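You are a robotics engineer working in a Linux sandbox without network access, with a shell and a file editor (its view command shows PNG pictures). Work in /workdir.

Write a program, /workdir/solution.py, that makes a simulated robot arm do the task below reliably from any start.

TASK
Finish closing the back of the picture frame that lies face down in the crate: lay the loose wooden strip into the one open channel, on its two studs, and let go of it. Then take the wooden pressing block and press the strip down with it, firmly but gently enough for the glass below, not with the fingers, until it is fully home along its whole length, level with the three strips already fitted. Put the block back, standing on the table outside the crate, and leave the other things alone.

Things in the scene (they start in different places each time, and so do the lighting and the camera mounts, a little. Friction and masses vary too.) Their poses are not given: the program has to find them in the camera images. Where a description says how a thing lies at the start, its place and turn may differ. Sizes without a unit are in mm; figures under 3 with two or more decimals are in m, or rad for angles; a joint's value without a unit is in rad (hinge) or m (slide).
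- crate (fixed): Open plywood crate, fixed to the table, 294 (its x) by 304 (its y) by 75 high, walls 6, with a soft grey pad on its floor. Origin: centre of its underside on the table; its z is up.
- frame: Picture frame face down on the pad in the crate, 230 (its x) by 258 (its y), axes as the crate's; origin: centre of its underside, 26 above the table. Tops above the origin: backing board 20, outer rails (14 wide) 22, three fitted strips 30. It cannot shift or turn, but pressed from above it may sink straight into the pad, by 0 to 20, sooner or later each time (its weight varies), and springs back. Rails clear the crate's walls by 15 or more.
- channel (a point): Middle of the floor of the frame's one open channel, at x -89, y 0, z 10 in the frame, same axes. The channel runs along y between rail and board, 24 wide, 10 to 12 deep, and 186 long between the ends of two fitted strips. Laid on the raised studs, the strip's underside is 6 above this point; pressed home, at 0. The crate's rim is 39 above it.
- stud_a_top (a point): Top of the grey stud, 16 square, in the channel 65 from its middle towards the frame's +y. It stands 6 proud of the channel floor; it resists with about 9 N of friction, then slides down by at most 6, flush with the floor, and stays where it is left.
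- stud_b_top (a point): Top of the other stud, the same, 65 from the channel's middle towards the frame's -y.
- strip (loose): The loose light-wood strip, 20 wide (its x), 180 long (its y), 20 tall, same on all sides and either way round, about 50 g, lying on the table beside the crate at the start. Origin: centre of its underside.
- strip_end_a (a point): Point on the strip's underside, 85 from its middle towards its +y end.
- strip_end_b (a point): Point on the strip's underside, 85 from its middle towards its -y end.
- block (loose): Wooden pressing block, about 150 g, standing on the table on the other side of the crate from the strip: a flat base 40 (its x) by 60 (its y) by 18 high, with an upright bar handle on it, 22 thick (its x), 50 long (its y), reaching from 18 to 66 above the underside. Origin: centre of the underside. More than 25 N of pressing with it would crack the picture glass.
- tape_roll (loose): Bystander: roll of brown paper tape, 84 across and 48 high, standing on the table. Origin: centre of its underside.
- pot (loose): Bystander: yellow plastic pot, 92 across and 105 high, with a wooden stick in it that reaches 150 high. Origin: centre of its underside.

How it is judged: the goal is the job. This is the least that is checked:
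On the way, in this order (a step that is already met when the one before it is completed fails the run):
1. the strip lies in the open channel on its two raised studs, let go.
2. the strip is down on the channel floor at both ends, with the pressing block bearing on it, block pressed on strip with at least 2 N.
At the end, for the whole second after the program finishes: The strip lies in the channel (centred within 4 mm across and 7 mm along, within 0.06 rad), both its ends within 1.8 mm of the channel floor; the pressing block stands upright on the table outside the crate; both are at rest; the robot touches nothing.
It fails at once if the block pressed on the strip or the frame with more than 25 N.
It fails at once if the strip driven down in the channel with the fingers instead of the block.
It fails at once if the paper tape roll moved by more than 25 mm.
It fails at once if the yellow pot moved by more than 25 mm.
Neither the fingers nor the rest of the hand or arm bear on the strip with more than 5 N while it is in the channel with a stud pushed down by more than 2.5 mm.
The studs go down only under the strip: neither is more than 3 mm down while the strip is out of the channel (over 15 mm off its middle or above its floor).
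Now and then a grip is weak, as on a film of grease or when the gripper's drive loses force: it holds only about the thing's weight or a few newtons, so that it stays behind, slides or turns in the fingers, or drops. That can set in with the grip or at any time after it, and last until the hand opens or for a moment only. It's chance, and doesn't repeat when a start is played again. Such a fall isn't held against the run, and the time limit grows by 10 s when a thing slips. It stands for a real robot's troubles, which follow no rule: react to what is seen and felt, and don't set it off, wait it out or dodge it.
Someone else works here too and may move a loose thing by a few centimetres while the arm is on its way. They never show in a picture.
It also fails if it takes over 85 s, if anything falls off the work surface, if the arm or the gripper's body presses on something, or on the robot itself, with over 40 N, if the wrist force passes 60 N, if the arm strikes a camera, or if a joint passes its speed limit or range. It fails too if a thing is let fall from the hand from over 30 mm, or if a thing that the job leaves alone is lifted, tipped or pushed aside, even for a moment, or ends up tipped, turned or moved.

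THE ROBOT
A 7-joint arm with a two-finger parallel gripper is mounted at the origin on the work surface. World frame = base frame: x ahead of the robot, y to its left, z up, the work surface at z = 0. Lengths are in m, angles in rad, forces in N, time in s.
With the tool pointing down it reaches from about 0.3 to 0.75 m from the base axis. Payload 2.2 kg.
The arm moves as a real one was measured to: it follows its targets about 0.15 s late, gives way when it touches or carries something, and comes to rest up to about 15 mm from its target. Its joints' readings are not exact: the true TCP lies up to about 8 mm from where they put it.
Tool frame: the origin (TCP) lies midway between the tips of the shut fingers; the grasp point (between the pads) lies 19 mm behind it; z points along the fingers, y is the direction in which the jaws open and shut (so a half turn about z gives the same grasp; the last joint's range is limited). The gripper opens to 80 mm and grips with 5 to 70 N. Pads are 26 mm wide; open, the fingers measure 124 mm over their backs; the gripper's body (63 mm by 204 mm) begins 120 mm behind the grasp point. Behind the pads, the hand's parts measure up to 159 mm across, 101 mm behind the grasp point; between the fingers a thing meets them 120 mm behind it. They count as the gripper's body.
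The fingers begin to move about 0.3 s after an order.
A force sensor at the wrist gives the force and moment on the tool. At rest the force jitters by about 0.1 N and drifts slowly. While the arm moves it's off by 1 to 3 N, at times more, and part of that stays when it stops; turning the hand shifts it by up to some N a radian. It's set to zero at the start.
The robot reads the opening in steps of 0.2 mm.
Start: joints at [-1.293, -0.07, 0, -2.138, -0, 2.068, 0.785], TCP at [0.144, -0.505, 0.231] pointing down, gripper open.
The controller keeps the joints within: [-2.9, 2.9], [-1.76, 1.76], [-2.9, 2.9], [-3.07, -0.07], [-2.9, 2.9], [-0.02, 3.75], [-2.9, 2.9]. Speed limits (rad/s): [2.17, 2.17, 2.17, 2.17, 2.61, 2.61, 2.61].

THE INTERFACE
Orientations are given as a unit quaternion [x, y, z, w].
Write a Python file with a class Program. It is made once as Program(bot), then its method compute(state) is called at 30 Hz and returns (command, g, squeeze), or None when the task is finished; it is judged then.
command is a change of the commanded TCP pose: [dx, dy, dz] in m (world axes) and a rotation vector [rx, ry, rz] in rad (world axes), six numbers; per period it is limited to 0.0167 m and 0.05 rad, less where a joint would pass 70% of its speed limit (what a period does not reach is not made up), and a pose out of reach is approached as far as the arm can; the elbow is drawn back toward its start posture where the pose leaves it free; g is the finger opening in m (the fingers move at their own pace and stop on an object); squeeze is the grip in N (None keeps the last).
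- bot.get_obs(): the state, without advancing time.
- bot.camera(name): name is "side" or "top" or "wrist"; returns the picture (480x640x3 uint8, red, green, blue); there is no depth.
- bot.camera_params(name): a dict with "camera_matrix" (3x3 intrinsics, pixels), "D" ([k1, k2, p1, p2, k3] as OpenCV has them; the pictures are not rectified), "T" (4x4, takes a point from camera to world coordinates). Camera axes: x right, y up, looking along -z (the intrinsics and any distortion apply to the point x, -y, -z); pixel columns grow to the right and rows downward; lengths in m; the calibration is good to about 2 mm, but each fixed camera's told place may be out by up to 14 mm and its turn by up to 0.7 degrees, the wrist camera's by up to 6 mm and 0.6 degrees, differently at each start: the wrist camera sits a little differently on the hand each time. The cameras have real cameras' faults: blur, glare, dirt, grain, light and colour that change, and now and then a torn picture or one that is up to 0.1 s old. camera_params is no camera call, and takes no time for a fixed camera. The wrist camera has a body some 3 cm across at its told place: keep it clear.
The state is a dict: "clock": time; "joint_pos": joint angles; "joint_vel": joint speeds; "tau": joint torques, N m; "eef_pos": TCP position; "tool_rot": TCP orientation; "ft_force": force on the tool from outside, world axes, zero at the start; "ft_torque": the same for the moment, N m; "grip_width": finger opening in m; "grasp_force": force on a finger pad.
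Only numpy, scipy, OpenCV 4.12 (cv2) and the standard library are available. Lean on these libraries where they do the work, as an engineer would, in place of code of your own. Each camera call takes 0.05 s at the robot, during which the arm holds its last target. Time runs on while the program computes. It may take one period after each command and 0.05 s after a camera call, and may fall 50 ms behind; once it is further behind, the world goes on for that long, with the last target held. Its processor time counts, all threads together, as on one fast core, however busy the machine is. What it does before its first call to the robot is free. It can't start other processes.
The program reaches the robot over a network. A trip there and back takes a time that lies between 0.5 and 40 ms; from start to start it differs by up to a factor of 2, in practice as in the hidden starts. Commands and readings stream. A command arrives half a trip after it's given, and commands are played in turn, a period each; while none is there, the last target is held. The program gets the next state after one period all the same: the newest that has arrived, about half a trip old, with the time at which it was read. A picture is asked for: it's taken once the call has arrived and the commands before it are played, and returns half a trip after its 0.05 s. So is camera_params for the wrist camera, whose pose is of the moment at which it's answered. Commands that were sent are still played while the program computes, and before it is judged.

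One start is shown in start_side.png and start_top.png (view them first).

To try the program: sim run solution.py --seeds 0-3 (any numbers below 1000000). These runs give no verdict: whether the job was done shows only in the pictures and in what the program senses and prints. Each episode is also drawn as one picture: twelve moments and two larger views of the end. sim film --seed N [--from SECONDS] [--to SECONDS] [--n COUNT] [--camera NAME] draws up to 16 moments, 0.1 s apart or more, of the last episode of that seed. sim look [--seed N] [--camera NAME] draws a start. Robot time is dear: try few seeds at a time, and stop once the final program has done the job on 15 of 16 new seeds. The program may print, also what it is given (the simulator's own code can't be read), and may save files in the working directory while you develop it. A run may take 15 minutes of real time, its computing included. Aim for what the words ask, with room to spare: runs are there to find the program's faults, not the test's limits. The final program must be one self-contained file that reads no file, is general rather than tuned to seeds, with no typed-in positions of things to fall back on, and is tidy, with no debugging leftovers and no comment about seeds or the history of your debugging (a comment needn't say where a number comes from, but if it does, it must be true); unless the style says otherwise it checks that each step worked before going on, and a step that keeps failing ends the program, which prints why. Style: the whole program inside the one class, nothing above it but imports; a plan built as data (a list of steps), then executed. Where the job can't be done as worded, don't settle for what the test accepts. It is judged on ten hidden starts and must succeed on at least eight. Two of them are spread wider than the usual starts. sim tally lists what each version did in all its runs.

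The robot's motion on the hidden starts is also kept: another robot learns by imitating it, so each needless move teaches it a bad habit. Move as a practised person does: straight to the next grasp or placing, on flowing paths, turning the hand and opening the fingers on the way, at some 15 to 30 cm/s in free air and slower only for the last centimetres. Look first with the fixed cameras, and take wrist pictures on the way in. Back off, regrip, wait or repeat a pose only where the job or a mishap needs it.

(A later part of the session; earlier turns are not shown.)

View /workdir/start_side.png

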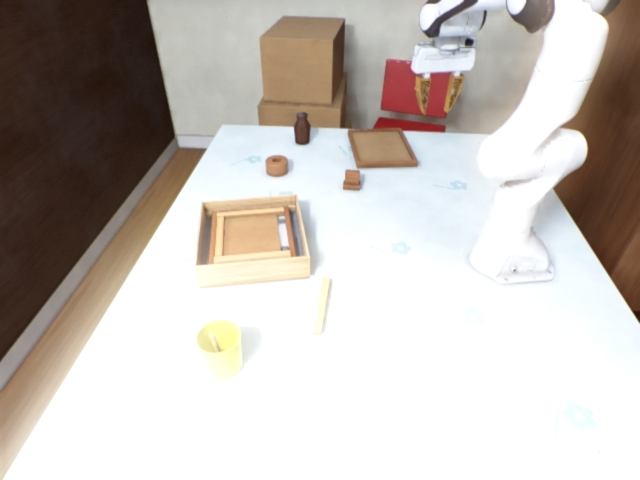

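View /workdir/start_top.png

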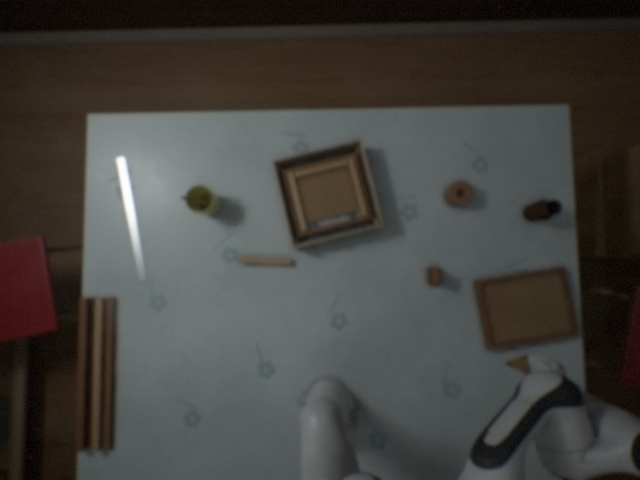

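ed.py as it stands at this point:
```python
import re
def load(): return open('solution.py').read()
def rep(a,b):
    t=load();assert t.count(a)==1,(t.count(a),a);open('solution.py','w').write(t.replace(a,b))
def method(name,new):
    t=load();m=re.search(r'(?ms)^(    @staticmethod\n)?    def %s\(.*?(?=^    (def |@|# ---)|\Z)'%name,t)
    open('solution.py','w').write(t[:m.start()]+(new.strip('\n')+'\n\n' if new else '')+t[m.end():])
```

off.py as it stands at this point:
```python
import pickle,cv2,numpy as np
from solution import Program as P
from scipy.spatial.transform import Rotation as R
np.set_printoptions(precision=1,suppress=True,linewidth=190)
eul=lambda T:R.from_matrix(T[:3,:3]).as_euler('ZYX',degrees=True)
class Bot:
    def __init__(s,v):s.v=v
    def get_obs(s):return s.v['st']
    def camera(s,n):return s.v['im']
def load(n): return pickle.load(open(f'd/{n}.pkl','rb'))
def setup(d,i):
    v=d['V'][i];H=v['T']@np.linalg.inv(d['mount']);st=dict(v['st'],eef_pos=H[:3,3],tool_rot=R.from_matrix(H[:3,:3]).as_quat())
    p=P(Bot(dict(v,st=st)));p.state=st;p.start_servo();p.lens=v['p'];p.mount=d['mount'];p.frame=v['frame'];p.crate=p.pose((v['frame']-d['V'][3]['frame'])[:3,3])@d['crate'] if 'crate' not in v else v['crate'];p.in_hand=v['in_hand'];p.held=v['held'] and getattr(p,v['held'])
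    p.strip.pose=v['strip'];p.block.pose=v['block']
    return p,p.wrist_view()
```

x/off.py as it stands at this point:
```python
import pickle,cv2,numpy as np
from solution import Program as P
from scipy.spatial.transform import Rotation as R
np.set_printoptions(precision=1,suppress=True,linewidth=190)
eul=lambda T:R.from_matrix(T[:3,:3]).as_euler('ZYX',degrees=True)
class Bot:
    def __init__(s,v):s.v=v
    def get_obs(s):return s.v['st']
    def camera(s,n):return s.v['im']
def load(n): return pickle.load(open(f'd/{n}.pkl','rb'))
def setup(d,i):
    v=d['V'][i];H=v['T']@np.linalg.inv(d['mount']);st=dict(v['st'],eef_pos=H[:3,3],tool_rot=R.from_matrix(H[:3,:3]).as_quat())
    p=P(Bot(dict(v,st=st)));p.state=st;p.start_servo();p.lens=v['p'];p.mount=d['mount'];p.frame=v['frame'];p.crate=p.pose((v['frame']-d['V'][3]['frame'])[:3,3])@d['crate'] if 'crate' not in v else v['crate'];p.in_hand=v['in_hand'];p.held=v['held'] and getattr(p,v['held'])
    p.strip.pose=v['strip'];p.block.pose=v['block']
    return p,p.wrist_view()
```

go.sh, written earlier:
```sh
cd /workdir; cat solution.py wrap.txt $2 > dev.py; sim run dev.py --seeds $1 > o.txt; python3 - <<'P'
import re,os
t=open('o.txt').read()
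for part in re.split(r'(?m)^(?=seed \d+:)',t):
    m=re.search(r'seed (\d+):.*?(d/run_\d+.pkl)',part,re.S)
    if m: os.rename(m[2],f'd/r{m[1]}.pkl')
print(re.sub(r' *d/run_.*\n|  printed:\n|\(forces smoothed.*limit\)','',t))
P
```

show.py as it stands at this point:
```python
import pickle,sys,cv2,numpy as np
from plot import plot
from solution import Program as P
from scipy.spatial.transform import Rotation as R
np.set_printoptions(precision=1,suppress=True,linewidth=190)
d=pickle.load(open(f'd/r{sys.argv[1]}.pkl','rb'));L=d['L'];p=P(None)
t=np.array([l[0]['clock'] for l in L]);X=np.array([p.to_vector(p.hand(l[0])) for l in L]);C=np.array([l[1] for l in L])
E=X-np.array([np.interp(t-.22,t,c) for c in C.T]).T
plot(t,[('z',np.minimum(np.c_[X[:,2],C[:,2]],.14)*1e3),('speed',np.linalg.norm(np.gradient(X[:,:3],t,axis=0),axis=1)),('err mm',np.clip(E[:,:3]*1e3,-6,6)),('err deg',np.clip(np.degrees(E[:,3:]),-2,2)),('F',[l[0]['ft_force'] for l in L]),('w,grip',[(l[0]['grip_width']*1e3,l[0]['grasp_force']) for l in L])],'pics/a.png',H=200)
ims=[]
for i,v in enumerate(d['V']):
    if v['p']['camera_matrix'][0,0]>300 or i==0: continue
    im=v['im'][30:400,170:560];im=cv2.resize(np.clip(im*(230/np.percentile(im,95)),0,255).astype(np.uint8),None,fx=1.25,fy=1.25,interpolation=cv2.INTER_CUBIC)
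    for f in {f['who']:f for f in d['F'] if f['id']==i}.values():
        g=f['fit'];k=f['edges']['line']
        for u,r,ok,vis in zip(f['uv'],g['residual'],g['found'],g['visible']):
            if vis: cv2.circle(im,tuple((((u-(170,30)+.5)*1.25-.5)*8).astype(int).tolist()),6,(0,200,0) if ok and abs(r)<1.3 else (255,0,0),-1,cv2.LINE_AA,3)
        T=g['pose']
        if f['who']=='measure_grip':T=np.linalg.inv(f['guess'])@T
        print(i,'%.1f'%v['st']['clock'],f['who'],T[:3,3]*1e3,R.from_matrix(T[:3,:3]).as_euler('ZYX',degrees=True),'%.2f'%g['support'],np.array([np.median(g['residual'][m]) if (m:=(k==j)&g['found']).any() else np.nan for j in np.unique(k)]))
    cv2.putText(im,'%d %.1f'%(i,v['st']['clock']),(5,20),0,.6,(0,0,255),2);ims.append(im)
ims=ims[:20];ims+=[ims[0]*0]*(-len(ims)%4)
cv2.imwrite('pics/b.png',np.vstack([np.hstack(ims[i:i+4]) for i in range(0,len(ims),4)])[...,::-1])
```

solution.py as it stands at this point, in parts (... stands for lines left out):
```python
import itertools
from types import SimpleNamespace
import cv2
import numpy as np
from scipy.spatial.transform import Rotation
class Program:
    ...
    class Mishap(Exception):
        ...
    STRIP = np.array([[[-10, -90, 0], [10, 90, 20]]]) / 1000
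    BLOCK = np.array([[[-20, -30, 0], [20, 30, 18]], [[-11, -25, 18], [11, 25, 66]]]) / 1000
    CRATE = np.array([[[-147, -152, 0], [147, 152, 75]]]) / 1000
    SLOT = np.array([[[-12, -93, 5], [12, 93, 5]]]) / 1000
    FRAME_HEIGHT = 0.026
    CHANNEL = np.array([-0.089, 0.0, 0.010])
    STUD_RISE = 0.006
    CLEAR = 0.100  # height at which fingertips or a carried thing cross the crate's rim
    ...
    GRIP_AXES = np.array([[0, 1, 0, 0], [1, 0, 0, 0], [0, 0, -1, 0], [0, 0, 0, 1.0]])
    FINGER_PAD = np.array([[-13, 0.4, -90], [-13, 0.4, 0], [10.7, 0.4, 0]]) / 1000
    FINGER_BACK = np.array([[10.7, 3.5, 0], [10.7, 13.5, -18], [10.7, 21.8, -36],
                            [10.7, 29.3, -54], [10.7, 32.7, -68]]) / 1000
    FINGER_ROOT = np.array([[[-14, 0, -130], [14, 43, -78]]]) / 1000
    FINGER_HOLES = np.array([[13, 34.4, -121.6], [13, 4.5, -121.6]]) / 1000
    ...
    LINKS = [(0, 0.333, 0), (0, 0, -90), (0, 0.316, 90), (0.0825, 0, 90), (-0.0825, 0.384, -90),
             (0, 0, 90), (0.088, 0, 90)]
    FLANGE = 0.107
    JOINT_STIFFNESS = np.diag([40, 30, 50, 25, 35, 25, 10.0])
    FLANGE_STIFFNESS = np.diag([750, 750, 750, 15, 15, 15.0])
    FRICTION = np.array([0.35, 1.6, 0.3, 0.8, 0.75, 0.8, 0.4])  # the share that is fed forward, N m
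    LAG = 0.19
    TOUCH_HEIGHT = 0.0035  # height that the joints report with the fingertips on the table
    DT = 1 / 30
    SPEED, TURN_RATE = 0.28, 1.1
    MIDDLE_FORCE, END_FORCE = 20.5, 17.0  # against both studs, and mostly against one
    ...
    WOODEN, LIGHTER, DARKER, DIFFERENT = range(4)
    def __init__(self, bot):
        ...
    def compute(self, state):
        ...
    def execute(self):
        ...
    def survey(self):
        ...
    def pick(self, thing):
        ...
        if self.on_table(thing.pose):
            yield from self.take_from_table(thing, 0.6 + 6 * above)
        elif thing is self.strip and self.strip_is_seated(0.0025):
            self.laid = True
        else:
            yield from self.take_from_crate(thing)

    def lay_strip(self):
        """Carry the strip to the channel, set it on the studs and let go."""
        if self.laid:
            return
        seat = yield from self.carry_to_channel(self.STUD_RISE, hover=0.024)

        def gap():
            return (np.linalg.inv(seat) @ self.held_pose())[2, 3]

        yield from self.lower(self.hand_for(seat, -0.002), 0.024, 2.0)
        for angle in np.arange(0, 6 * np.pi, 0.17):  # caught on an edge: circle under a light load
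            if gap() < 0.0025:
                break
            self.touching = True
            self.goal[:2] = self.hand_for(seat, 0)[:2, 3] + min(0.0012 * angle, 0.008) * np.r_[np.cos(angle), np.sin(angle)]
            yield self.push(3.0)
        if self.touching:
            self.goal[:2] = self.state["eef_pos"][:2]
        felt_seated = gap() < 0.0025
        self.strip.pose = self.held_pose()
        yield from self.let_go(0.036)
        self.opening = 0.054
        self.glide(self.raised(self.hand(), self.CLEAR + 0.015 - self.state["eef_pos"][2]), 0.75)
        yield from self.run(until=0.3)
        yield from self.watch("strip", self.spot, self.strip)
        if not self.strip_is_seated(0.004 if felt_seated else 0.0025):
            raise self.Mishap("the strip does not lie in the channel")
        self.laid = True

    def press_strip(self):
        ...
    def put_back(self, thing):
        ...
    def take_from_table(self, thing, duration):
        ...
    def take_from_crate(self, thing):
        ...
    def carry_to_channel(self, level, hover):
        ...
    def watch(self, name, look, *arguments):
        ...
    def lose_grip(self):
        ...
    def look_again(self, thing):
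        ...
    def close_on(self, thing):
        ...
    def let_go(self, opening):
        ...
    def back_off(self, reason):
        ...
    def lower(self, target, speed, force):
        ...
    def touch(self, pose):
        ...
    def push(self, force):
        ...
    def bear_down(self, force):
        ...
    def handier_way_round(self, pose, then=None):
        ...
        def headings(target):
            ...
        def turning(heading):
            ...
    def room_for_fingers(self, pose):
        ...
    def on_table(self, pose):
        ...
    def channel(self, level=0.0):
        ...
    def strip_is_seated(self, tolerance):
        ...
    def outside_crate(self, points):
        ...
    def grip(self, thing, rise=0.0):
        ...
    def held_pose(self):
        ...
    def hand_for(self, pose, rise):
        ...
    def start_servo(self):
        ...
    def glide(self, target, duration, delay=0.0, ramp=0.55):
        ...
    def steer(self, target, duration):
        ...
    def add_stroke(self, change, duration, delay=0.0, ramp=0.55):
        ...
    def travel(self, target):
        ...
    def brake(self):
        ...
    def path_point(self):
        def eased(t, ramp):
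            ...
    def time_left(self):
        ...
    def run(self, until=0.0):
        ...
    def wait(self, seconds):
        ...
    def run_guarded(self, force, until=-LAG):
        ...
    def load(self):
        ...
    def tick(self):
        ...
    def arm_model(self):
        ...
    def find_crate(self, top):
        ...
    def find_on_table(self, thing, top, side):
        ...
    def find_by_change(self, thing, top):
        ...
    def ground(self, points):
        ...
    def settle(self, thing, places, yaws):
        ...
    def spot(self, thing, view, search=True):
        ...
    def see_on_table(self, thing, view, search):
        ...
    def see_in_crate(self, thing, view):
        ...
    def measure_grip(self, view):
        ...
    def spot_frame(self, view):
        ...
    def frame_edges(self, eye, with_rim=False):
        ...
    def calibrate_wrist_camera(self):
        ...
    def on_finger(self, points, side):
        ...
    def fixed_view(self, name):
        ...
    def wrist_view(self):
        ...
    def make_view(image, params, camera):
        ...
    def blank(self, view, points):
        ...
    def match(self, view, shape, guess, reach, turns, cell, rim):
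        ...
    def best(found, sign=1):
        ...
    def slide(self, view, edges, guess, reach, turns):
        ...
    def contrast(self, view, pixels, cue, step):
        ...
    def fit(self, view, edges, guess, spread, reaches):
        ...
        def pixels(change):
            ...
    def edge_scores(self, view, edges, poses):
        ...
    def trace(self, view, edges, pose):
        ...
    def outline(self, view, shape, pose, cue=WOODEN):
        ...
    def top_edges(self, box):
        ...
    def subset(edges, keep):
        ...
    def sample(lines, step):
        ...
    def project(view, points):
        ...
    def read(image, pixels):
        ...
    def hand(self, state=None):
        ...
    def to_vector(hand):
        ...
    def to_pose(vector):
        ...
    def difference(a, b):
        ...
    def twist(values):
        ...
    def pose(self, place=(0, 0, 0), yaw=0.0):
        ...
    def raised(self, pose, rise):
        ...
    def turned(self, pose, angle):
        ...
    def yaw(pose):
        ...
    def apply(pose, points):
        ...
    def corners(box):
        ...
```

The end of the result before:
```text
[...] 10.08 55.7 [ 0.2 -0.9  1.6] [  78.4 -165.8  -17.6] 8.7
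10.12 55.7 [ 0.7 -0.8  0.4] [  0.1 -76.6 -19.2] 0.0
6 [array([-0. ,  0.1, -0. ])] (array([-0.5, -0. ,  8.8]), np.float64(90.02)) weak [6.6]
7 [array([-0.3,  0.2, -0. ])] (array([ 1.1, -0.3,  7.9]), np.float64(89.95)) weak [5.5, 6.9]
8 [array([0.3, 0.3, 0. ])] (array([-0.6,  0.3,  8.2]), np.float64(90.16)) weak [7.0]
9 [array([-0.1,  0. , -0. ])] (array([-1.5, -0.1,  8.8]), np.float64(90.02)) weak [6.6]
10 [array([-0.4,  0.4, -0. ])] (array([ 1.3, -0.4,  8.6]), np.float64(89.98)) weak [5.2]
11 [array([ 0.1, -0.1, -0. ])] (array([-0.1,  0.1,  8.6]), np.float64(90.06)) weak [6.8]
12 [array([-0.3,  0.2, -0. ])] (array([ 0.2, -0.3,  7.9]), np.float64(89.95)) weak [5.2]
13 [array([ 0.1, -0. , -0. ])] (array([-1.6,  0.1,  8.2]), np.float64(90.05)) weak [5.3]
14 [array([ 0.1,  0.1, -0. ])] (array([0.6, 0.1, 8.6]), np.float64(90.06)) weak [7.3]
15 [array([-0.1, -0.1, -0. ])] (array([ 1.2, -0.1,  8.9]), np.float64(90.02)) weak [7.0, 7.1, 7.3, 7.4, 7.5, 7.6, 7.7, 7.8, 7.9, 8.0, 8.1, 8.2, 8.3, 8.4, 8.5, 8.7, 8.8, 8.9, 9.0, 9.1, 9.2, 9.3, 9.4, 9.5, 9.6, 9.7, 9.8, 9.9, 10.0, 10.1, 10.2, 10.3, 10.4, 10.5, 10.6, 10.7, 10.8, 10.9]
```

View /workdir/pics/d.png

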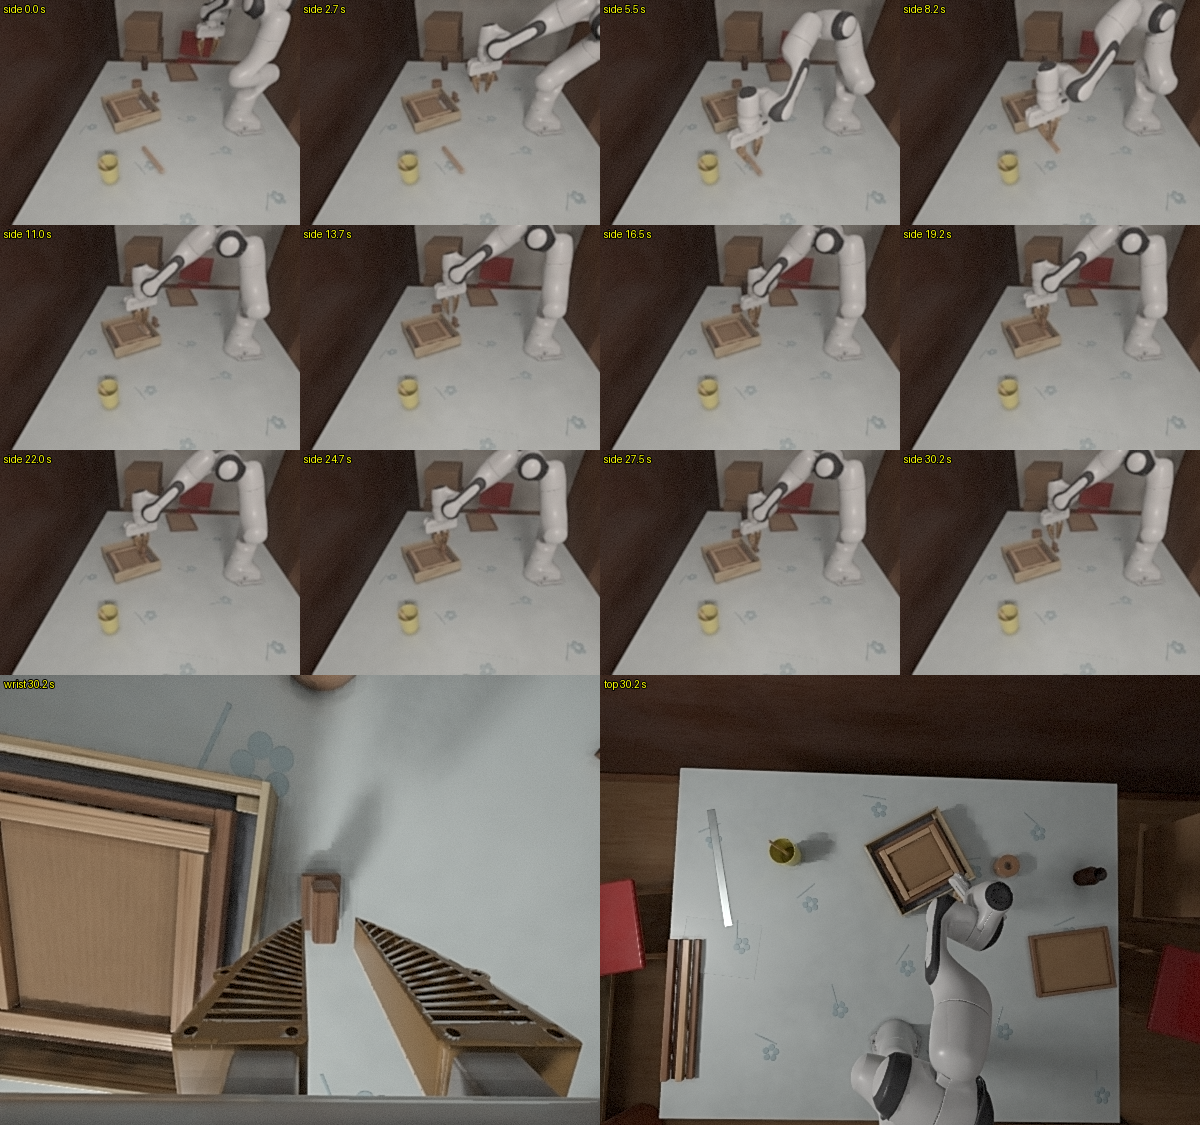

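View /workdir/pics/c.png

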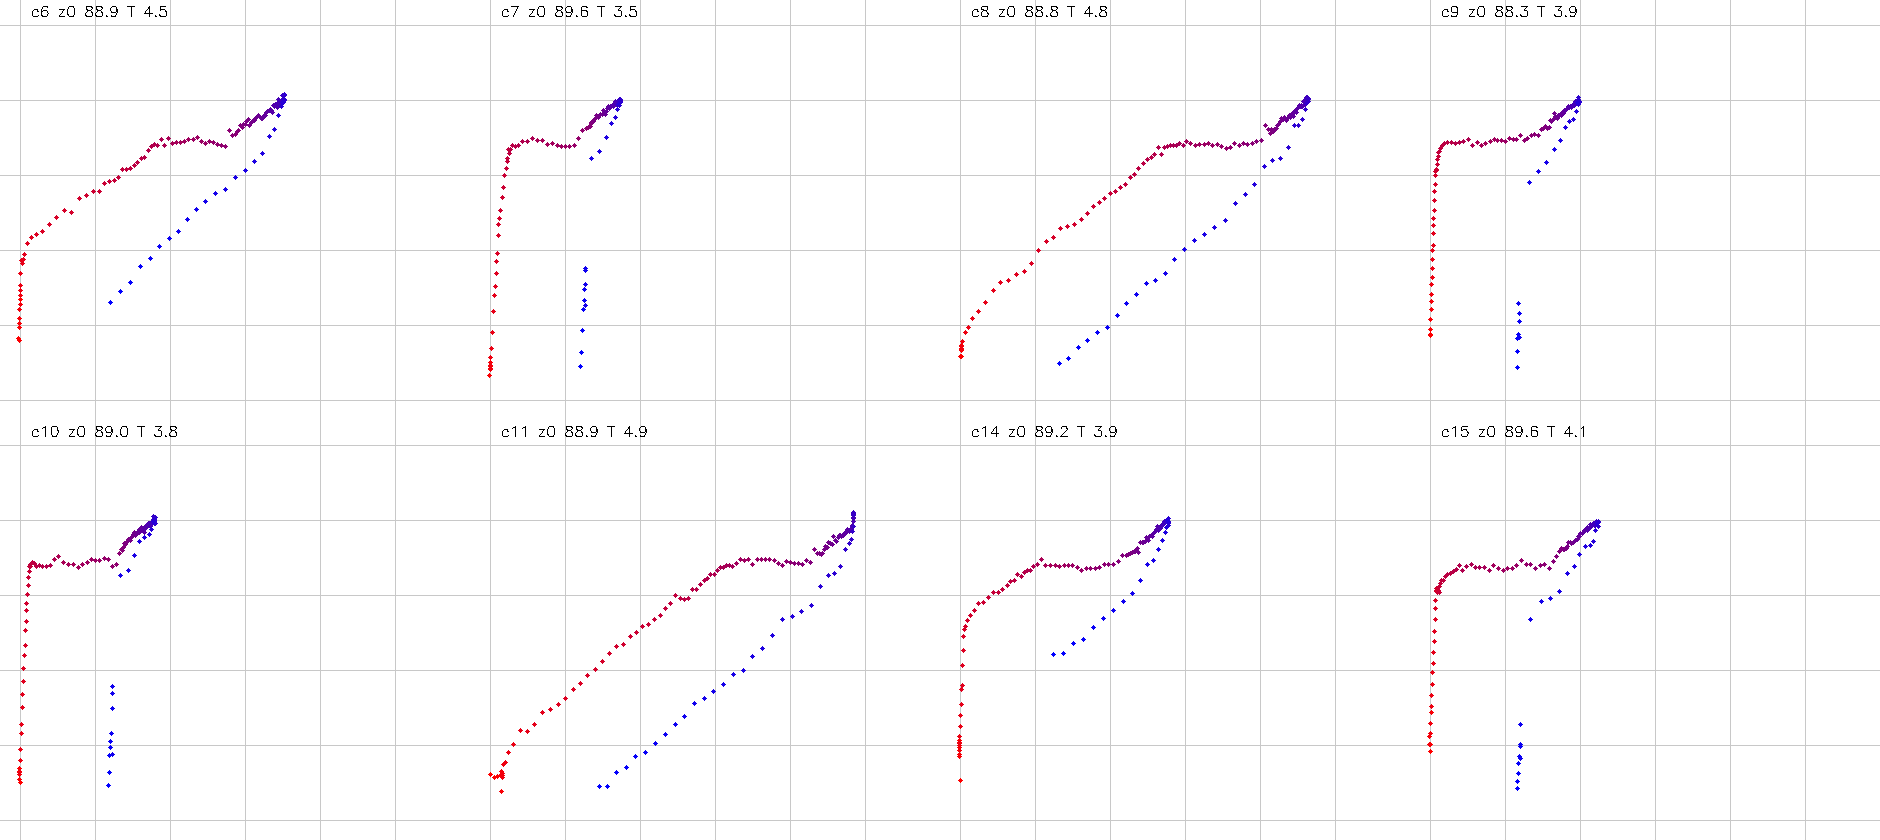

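```bash
cd /workdir; python3 - <<'E'
from ed import *
method('lay_strip','''
    def lay_strip(self):
        """Carry the strip to the channel, set it on the studs and let go."""
        if self.laid:
            return
        seat = yield from self.carry_to_channel(self.STUD_RISE, hover=0.024)
        yield from self.lower(self.hand_for(seat, -0.002), 0.024, 2.0)
        felt_seated = yield from self.work_in(self.hand_for(seat, 0)[:3, 3])
        self.strip.pose = self.held_pose()
        yield from self.let_go(0.036)
        self.opening = 0.054
        self.glide(self.raised(self.hand(), self.CLEAR + 0.02 - self.state["eef_pos"][2]), 0.9)
        yield from self.run(until=0.45)
        yield from self.watch("strip", self.spot, self.strip)
        if not self.strip_is_seated(0.004 if felt_seated else 0.0025):
            raise self.Mishap("the strip does not lie in the channel")
        self.laid = True
''')
rep('''    def push(''','''    def work_in(self, seated):
        """If the hand stopped short of a place, circle under a light load; tells whether it got there."""
        for angle in np.arange(0, 5 * np.pi, 0.16):
            if self.state["eef_pos"][2] < seated[2] + 0.003:
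                break
            self.touching = True
            self.goal[:2] = seated[:2] + min(0.002 * angle, 0.007) * np.r_[np.cos(angle), np.sin(angle)]
            yield self.push(3.0)
        self.goal[:2] = self.state["eef_pos"][:2]
        return self.state["eef_pos"][2] < seated[2] + 0.003

    def push(''')
E
cat > inj.sh <<'E'
# usage: inj.sh seed aim dx dy | inj.sh seed drop "condition"
cd /workdir
if [ $2 = aim ]; then cat > inj.txt <<P
    def carry_to_channel(s,*a,**k):
        T=yield from super().carry_to_channel(*a,**k)
        if not hasattr(s,'did'):
            s.did=1;T=T@s.pose(($3,$4,0));s.steer(s.hand_for(T,0),.3)
        return T
P
else cat > inj.txt <<P
    def tick(s):
        c,g,q=super().tick()
        if s.held and not hasattr(s,'did'):
            out=s.outside_crate(s.state['eef_pos']);z=s.held_pose()[2,3];n=s.held.name
            if $3: s.did=s.state['clock'];print('%.1f INJECT'%s.did)
        if hasattr(s,'did') and s.state['clock']<s.did+${4:-.25} and g==0: g=.026
        return c,g,q
P
fi
echo "== $*"; bash go.sh $1 inj.txt | grep -vE 'drawn|^$|^1 run'
E
bash inj.sh 16 aim -.0035 0; bash inj.sh 17 aim 0 -.0045; bash inj.sh 18 drop "n=='strip' and out<.03"; bash inj.sh 19 drop "n=='block' and z>.08"; bash inj.sh 20 drop "n=='block' and out<.03"; bash inj.sh 21 drop "n=='block' and s.pressed" .7
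```

```text
== 16 aim -.0035 0
seed 16: ran (34.41 s, 0.62 s of it while the program computed)
  peaks : {'wrist_N': 19.17, 'joint_speed': 0.33}; upsets: ['strip was moved 20 mm at 1.8 s']
    9.1 lower True [-3.  -1.1 15.7] [ 0.2 -0.1 -0.1] z 55.2
    13.5 seated True [ -1.  -89.2   0.    0.2  90.8   0. ]
    22.6 lower True [ 0.6  0.6 24.8] [-0.2 -0.1  0.1] z 64.3
    27.5 pressed net 7.79 max load 20.5
    31.4 lower True [-121.4  454.7  -36. ] [86.   0.1 -0. ] z 3.5
    Done: the strip is home and the block is back on the table.
== 17 aim 0 -.0045
seed 17: ran (32.2 s, 0.74 s of it while the program computed)
  peaks : {'wrist_N': 18.35, 'joint_speed': 0.54}
    10.0 lower True [ 0.3 -4.5 19.7] [ 0.1  0.  -0.1] z 59.2
    12.9 seated True [ -0.5 -90.   -0.   -1.5  90.   -0. ]
    21.9 lower True [ 0.4 -0.  25.9] [-0.2 -0.1  0.1] z 65.4
    25.5 pressed net 5.89 max load 20.1
    29.2 lower True [  28.1 -391.8  -36. ] [74.9  0.2 -0. ] z 3.5
    Done: the strip is home and the block is back on the table.
== 18 drop n=='strip' and out<.03
seed 18: ran (55.17 s, 1.11 s of it while the program computed)
  peaks : {'wrist_N': 18.11, 'joint_speed': 0.54}; upsets: ['strip was moved 35 mm at 3.7 s']
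    9.4 INJECT
    10.2 s, lay the strip: the strip slipped out of the fingers
    16.0 seated False [ -5.6 -71.6   7.3  -8.  108.3  14.4]
    17.7 lower False [-7.4 19.3  8.7] [ 0.8  0.1 -0.1] z 48.2
    21.9 lower True [-196.7  147.5  -32.8] [88.1 -0.1 -0.2] z 6.7
    26.8 s, lay the strip: the strip slipped out of the fingers
    34.8 lower True [-0.  -0.1  5.1] [ 0.  0. -0.] z 44.6
    35.8 seated True [ -0.1 -90.2   0.   -0.1  89.8   0. ]
    45.0 lower True [ 1.4 -0.7 26.1] [-0.  -0.2 -0. ] z 65.6
    48.0 pressed net 5.38 max load 20.0
    52.2 lower True [ 316.5 -408.8  -36. ] [14.2 -0.1  0.2] z 3.5
    Done: the strip is home and the block is back on the table.
== 19 drop n=='block' and z>.08
seed 19: ran (46.54 s, 1.81 s of it while the program computed)
  peaks : {'wrist_N': 26.71, 'joint_speed': 0.56}
    11.8 lower True [0.5 0.7 6.4] [ 0.2 -0.1  0. ] z 45.9
    12.8 seated True [  0.2 -89.5   0.   -0.   90.5   0. ]
    18.1 INJECT
    18.9 s, press the strip: the block slipped out of the fingers
    24.5 lower False [  20.1 -141.2   30.4] [-57.1   0.1  -0.1] z 69.9
    26.8 s, pick the block: the fingers missed the block
    30.8 lower False [  22.  -135.2    3.3] [-89.3  -0.1  -0.2] z 42.8
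    33.0 s, pick the block: the fingers missed the block
    36.6 lower True [  12.7 -132.5   13.8] [-93.1   0.1  -0. ] z 53.3
    38.8 s, pick the block: the fingers missed the block
    42.8 lower False [  24.  -135.7    3.1] [-89.7  -0.1  -0.2] z 42.6
    45.0 s, pick the block: the fingers missed the block
    Giving up: 'pick the block' keeps failing.
== 20 drop n=='block' and out<.03
seed 20: ran (29.65 s, 0.68 s of it while the program computed)
  peaks : {'wrist_N': 21.33, 'joint_speed': 0.64}; upsets: ['strip was moved 26 mm at 3.6 s']
    12.1 lower True [0.6 0.  6.3] [-179.9   -0.    -0. ] z 45.8
    13.1 seated True [  1.1  90.3  -0.    1.1 -89.7  -0. ]
    18.3 INJECT
    20.9 lower True [-5.1  0.2 48.9] [179.7  -0.8  -0.1] z 88.4
    24.7 pressed net 6.35 max load 20.0
    Done: the strip is home and the block is back on the table.
== 21 drop n=='block' and s.pressed .7
seed 21: ran (56.18 s, 1.95 s of it while the program computed)
  peaks : {'wrist_N': 18.7, 'joint_speed': 0.57}
    11.6 lower True [-0.   0.6  5.6] [0.1 0.  0.1] z 45.1
    12.7 seated True [ -0.7 -89.3   0.   -0.9  90.7   0. ]
    22.2 lower True [ 1.8 -0.2 24.9] [ 0.1 -0.2 -0. ] z 64.4
    26.3 pressed net 6.46 max load 20.1
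    26.3 INJECT
    27.5 s, put the block back: the block slipped out of the fingers
    32.4 lower False [ 114.1 -128.9   30. ] [-56.9  -0.1  -0.1] z 69.5
    34.6 s, pick the block: the fingers missed the block
    39.0 lower False [  95.4 -104.8   10.9] [-111.3   -0.1   -0.1] z 50.4
    41.2 s, pick the block: the fingers missed the block
    45.5 lower False [  75.  -128.    27.2] [-114.9   -0.1   -0. ] z 66.7
    47.7 s, pick the block: the fingers missed the block
    52.4 lower False [  64.7 -101.6   10.9] [-130.    -0.1   -0.1] z 50.4
    54.7 s, pick the block: the fingers missed the block
    Giving up: 'pick the block' keeps failing.
```

```bash
cd /workdir; for i in $(seq 16 21); do cp d/r$i.pkl d/e$i.pkl; done; cat > sh2.py <<'E'
from off import *
import sys
o=[]
for a in sys.argv[1:]:
    n,t0,k=a.split(':');d=load(n)
    for i in [i for i,v in enumerate(d['V']) if v['st']['clock']>float(t0)][:int(k)]:
        v=d['V'][i];im=np.clip(v['im']*(230/np.percentile(v['im'],95)),0,255).astype(np.uint8)
        for f in [f for f in d['F'] if f['id']==i][-1:]:
            for u in f['uv']: cv2.circle(im,tuple(u.round().astype(int).tolist()),0,(0,255,0),-1)
        cv2.putText(im,'%s %d %.1f'%(n,i,v['st']['clock']),(90,20),0,.6,(0,0,255),2);o.append(im[:420,80:570])
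o+=[o[0]*0]*(-len(o)%4);cv2.imwrite('pics/b.png',np.vstack([np.hstack(o[i:i+4]) for i in range(0,len(o),4)])[...,::-1])
E
python3 sh2.py e19:18.5:4 e21:27:4 e18:10:12; python3 show.py 16 > /dev/null
```

```bash
cd /workdir; python3 sh2.py e19:18.5:4 e21:27:4 e18:10:12
```

View /workdir/pics/b.png

View /workdir/pics/a.png

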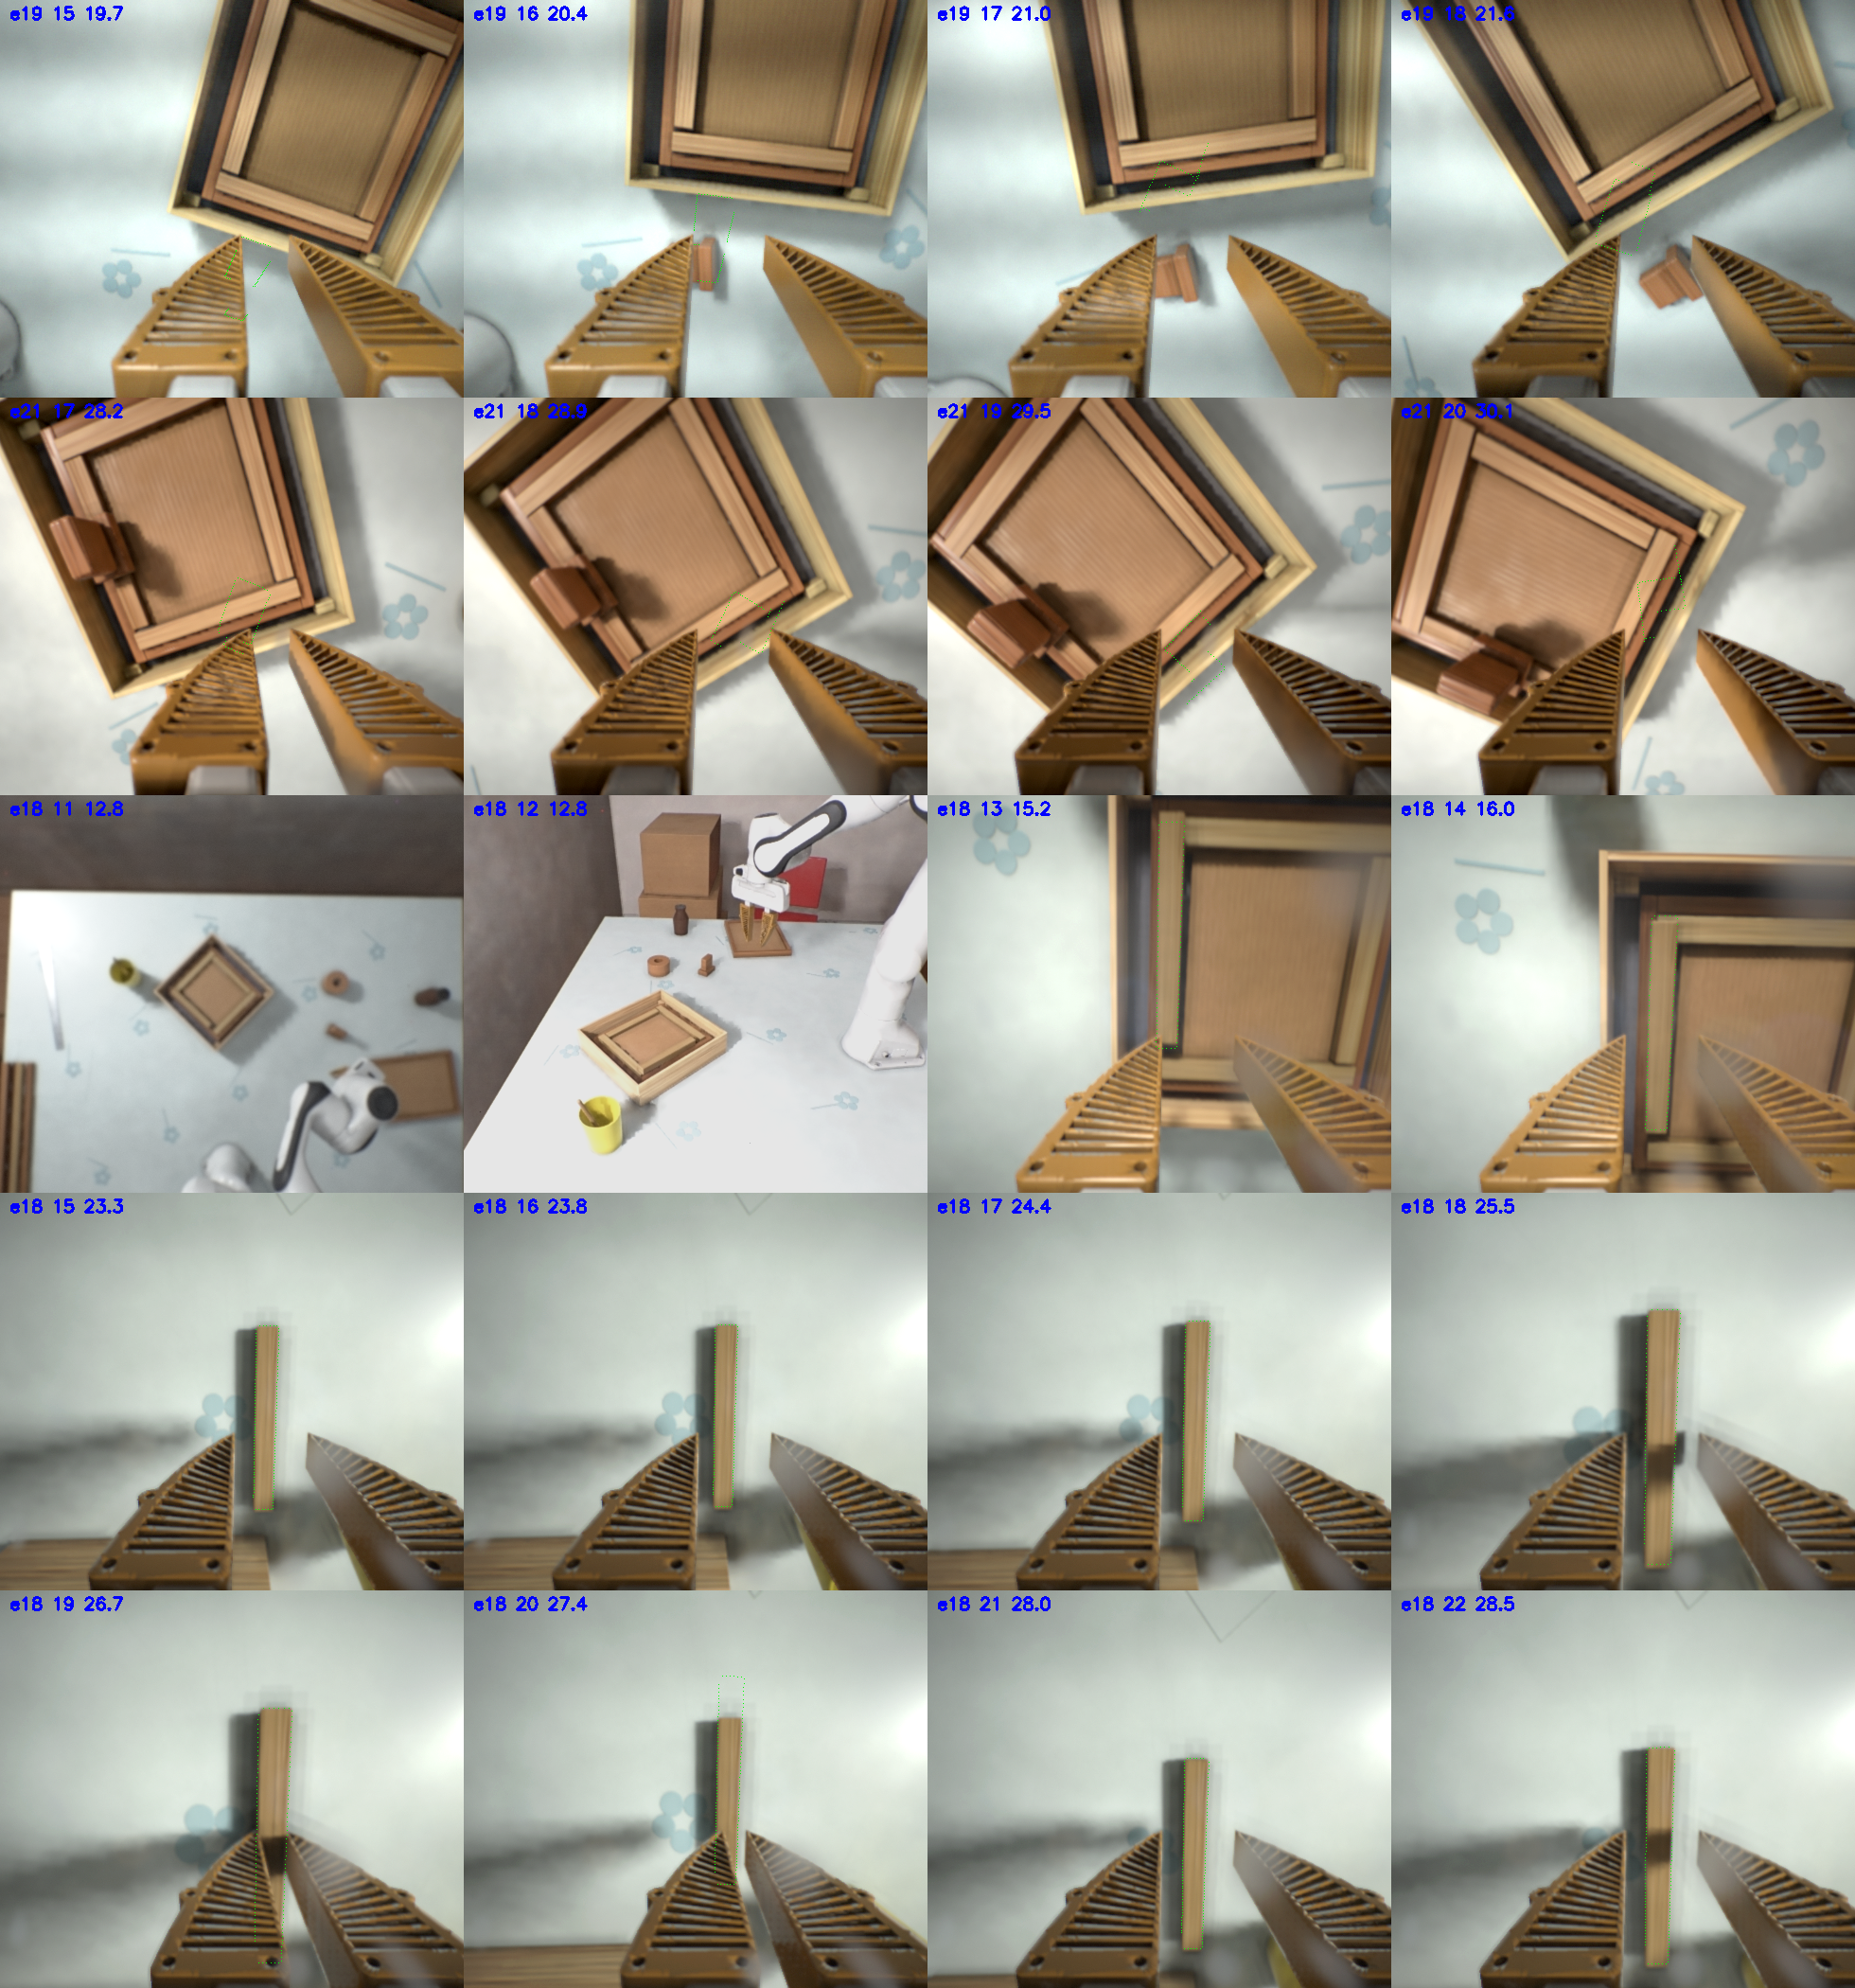

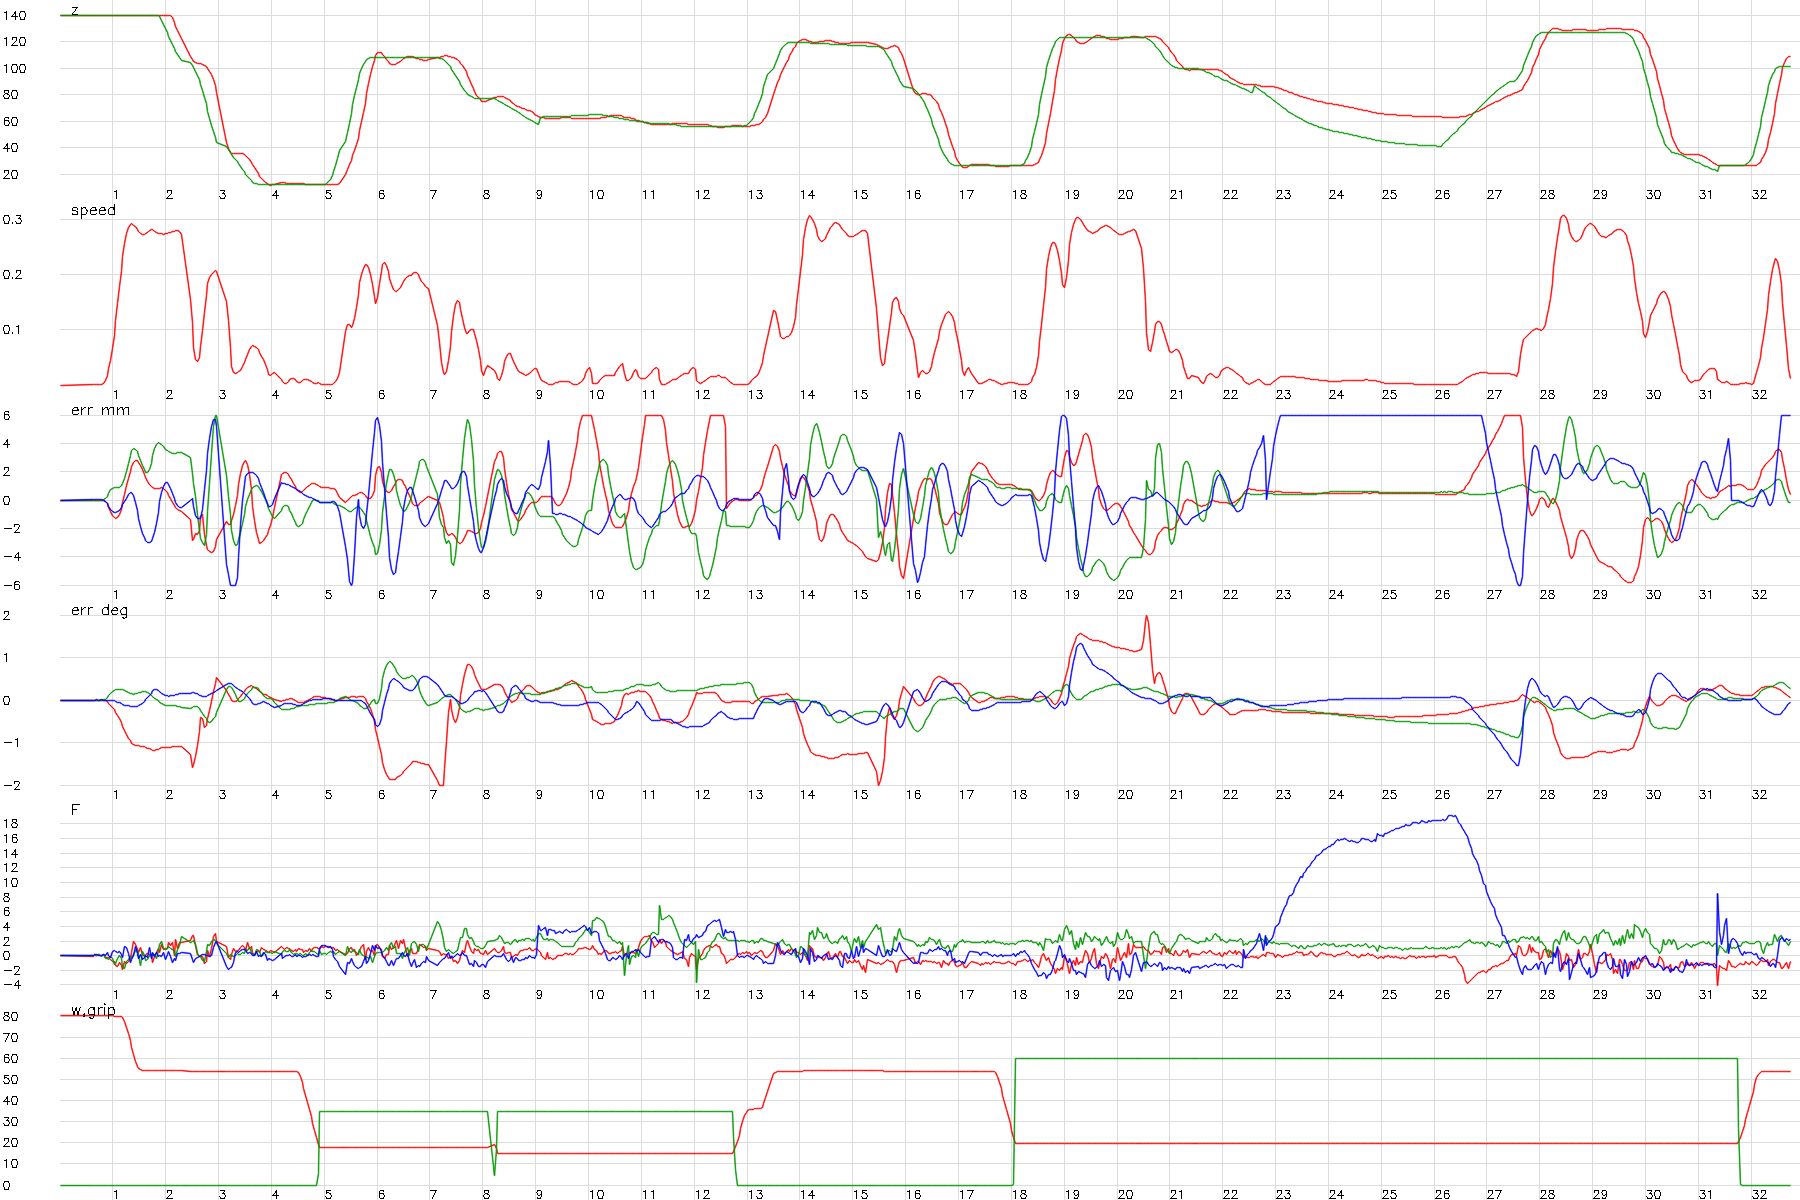

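```bash
cd /workdir; cat > wk.py <<'E'
from off import *
import glob,sys
for f in sorted(glob.glob(sys.argv[1])):
    L=pickle.load(open(f,'rb'))['L'];o=[];run=[]
    for l in L+[(0,)*5+(1,)]:
        if l[5]==0: run.append(l[0])
        elif run:
            g=np.array([s['grasp_force'] for s in run]);w=np.array([s['grip_width'] for s in run]);k=np.argmax(w<.0225)+3
            m=np.nonzero(g[k:]<30)[0];o.append('%.0fN'%g.max()+(' WEAK t+%.1f n%d f%.1f'%(m[0]/30,len(m),np.median(g[k:][m])) if len(m) else ''));run=[]
    print(f,o)
E
python3 wk.py 'd/[abce][0-9]*.pkl'; sim tally | tail -12
```

```text
d/a0.pkl ['35N', '60N']
d/a1.pkl ['35N WEAK t+1.3 n4 f5.7', '60N WEAK t+0.1 n392 f18.5']
d/a2.pkl ['35N', '60N']
d/a3.pkl ['35N WEAK t+1.8 n2 f7.0', '60N']
d/a4.pkl ['35N WEAK t+0.1 n19 f3.0', '35N']
d/a5.pkl ['36N', '60N']
d/b1.pkl ['35N WEAK t+0.1 n8 f2.4', '35N', '60N']
d/b2.pkl ['35N', '60N']
d/b3.pkl ['35N', '37N', '20N WEAK t+0.0 n7 f11.7', '35N', '36N']
d/b4.pkl ['35N', '60N']
d/b5.pkl ['35N', '60N']
d/b6.pkl ['36N WEAK t+0.1 n112 f5.6', '23N WEAK t+0.0 n7 f7.2', '12N WEAK t+0.0 n8 f10.6', '34N WEAK t+0.0 n6 f25.8', '34N WEAK t+0.0 n5 f25.7']
d/c10.pkl ['35N', '60N']
d/c11.pkl ['35N', '60N']
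d/c12.pkl ['35N', '60N']
d/c13.pkl ['35N', '60N']
d/c14.pkl ['35N', '60N']
d/c15.pkl ['35N WEAK t+0.1 n114 f14.3', '60N']
d/c6.pkl ['35N', '60N']
d/c7.pkl ['36N WEAK t+1.1 n4 f6.2', '60N']
d/c8.pkl ['35N', '60N']
d/c9.pkl ['35N', '60N']
d/e16.pkl ['35N WEAK t+2.9 n2 f10.7', '60N']
d/e17.pkl ['35N', '60N']
d/e18.pkl ['35N WEAK t+1.9 n11 f0.0', '35N', '35N WEAK t+0.1 n8 f1.8', '35N', '60N']
d/e19.pkl ['35N', '60N WEAK t+1.1 n12 f0.0', '0N WEAK t+0.0 n7 f0.0', '56N WEAK t+0.0 n3 f10.1', '3N WEAK t+0.0 n7 f0.0', '56N WEAK t+0.0 n3 f10.3']
d/e20.pkl ['35N', '62N WEAK t+1.5 n9 f0.9']
d/e21.pkl ['35N', '60N WEAK t+8.7 n26 f0.0', '0N WEAK t+0.0 n7 f0.0', '0N WEAK t+0.0 n7 f0.0', '0N WEAK t+0.0 n7 f0.0', '0N WEAK t+0.0 n7 f0.0']
version 3, probe2.py: 1 runs, on seeds 0; peak wrist force 2 N, highest fall 0 mm, largest shift of a thing to be left alone 0 mm
version 4, dev.py: 1 runs, on seeds 0; peak wrist force 19 N, highest fall 0 mm, largest shift of a thing to be left alone 0 mm
version 5, dev.py: 6 runs, on seeds 0-5; peak wrist force 20 N, highest fall 10 mm, largest shift of a thing to be left alone 0 mm
version 6, dev.py: 6 runs, on seeds 1-6; peak wrist force 19 N, highest fall 1 mm, largest shift of a thing to be left alone 0 mm
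version 7, dev.py: 10 runs, on seeds 6-15; peak wrist force 19 N, highest fall 0 mm, largest shift of a thing to be left alone 0 mm
version 8, dev.py: 1 runs, on seeds 16; peak wrist force 19 N, highest fall 0 mm, largest shift of a thing to be left alone 0 mm
version 9, dev.py: 1 runs, on seeds 17; peak wrist force 18 N, highest fall 0 mm, largest shift of a thing to be left alone 0 mm
version 10, dev.py: 1 runs, on seeds 18; peak wrist force 18 N, highest fall 10 mm, largest shift of a thing to be left alone 0 mm
version 11, dev.py: 1 runs, on seeds 19; peak wrist force 27 N, highest fall 62 mm, largest shift of a thing to be left alone 0 mm
version 12, dev.py: 1 runs, on seeds 20; peak wrist force 21 N, highest fall 8 mm, largest shift of a thing to be left alone 0 mm
version 13, dev.py: 1 runs, on seeds 21; peak wrist force 19 N, highest fall 0 mm, largest shift of a thing to be left alone 0 mm
The program as it stands hasn't run.
```

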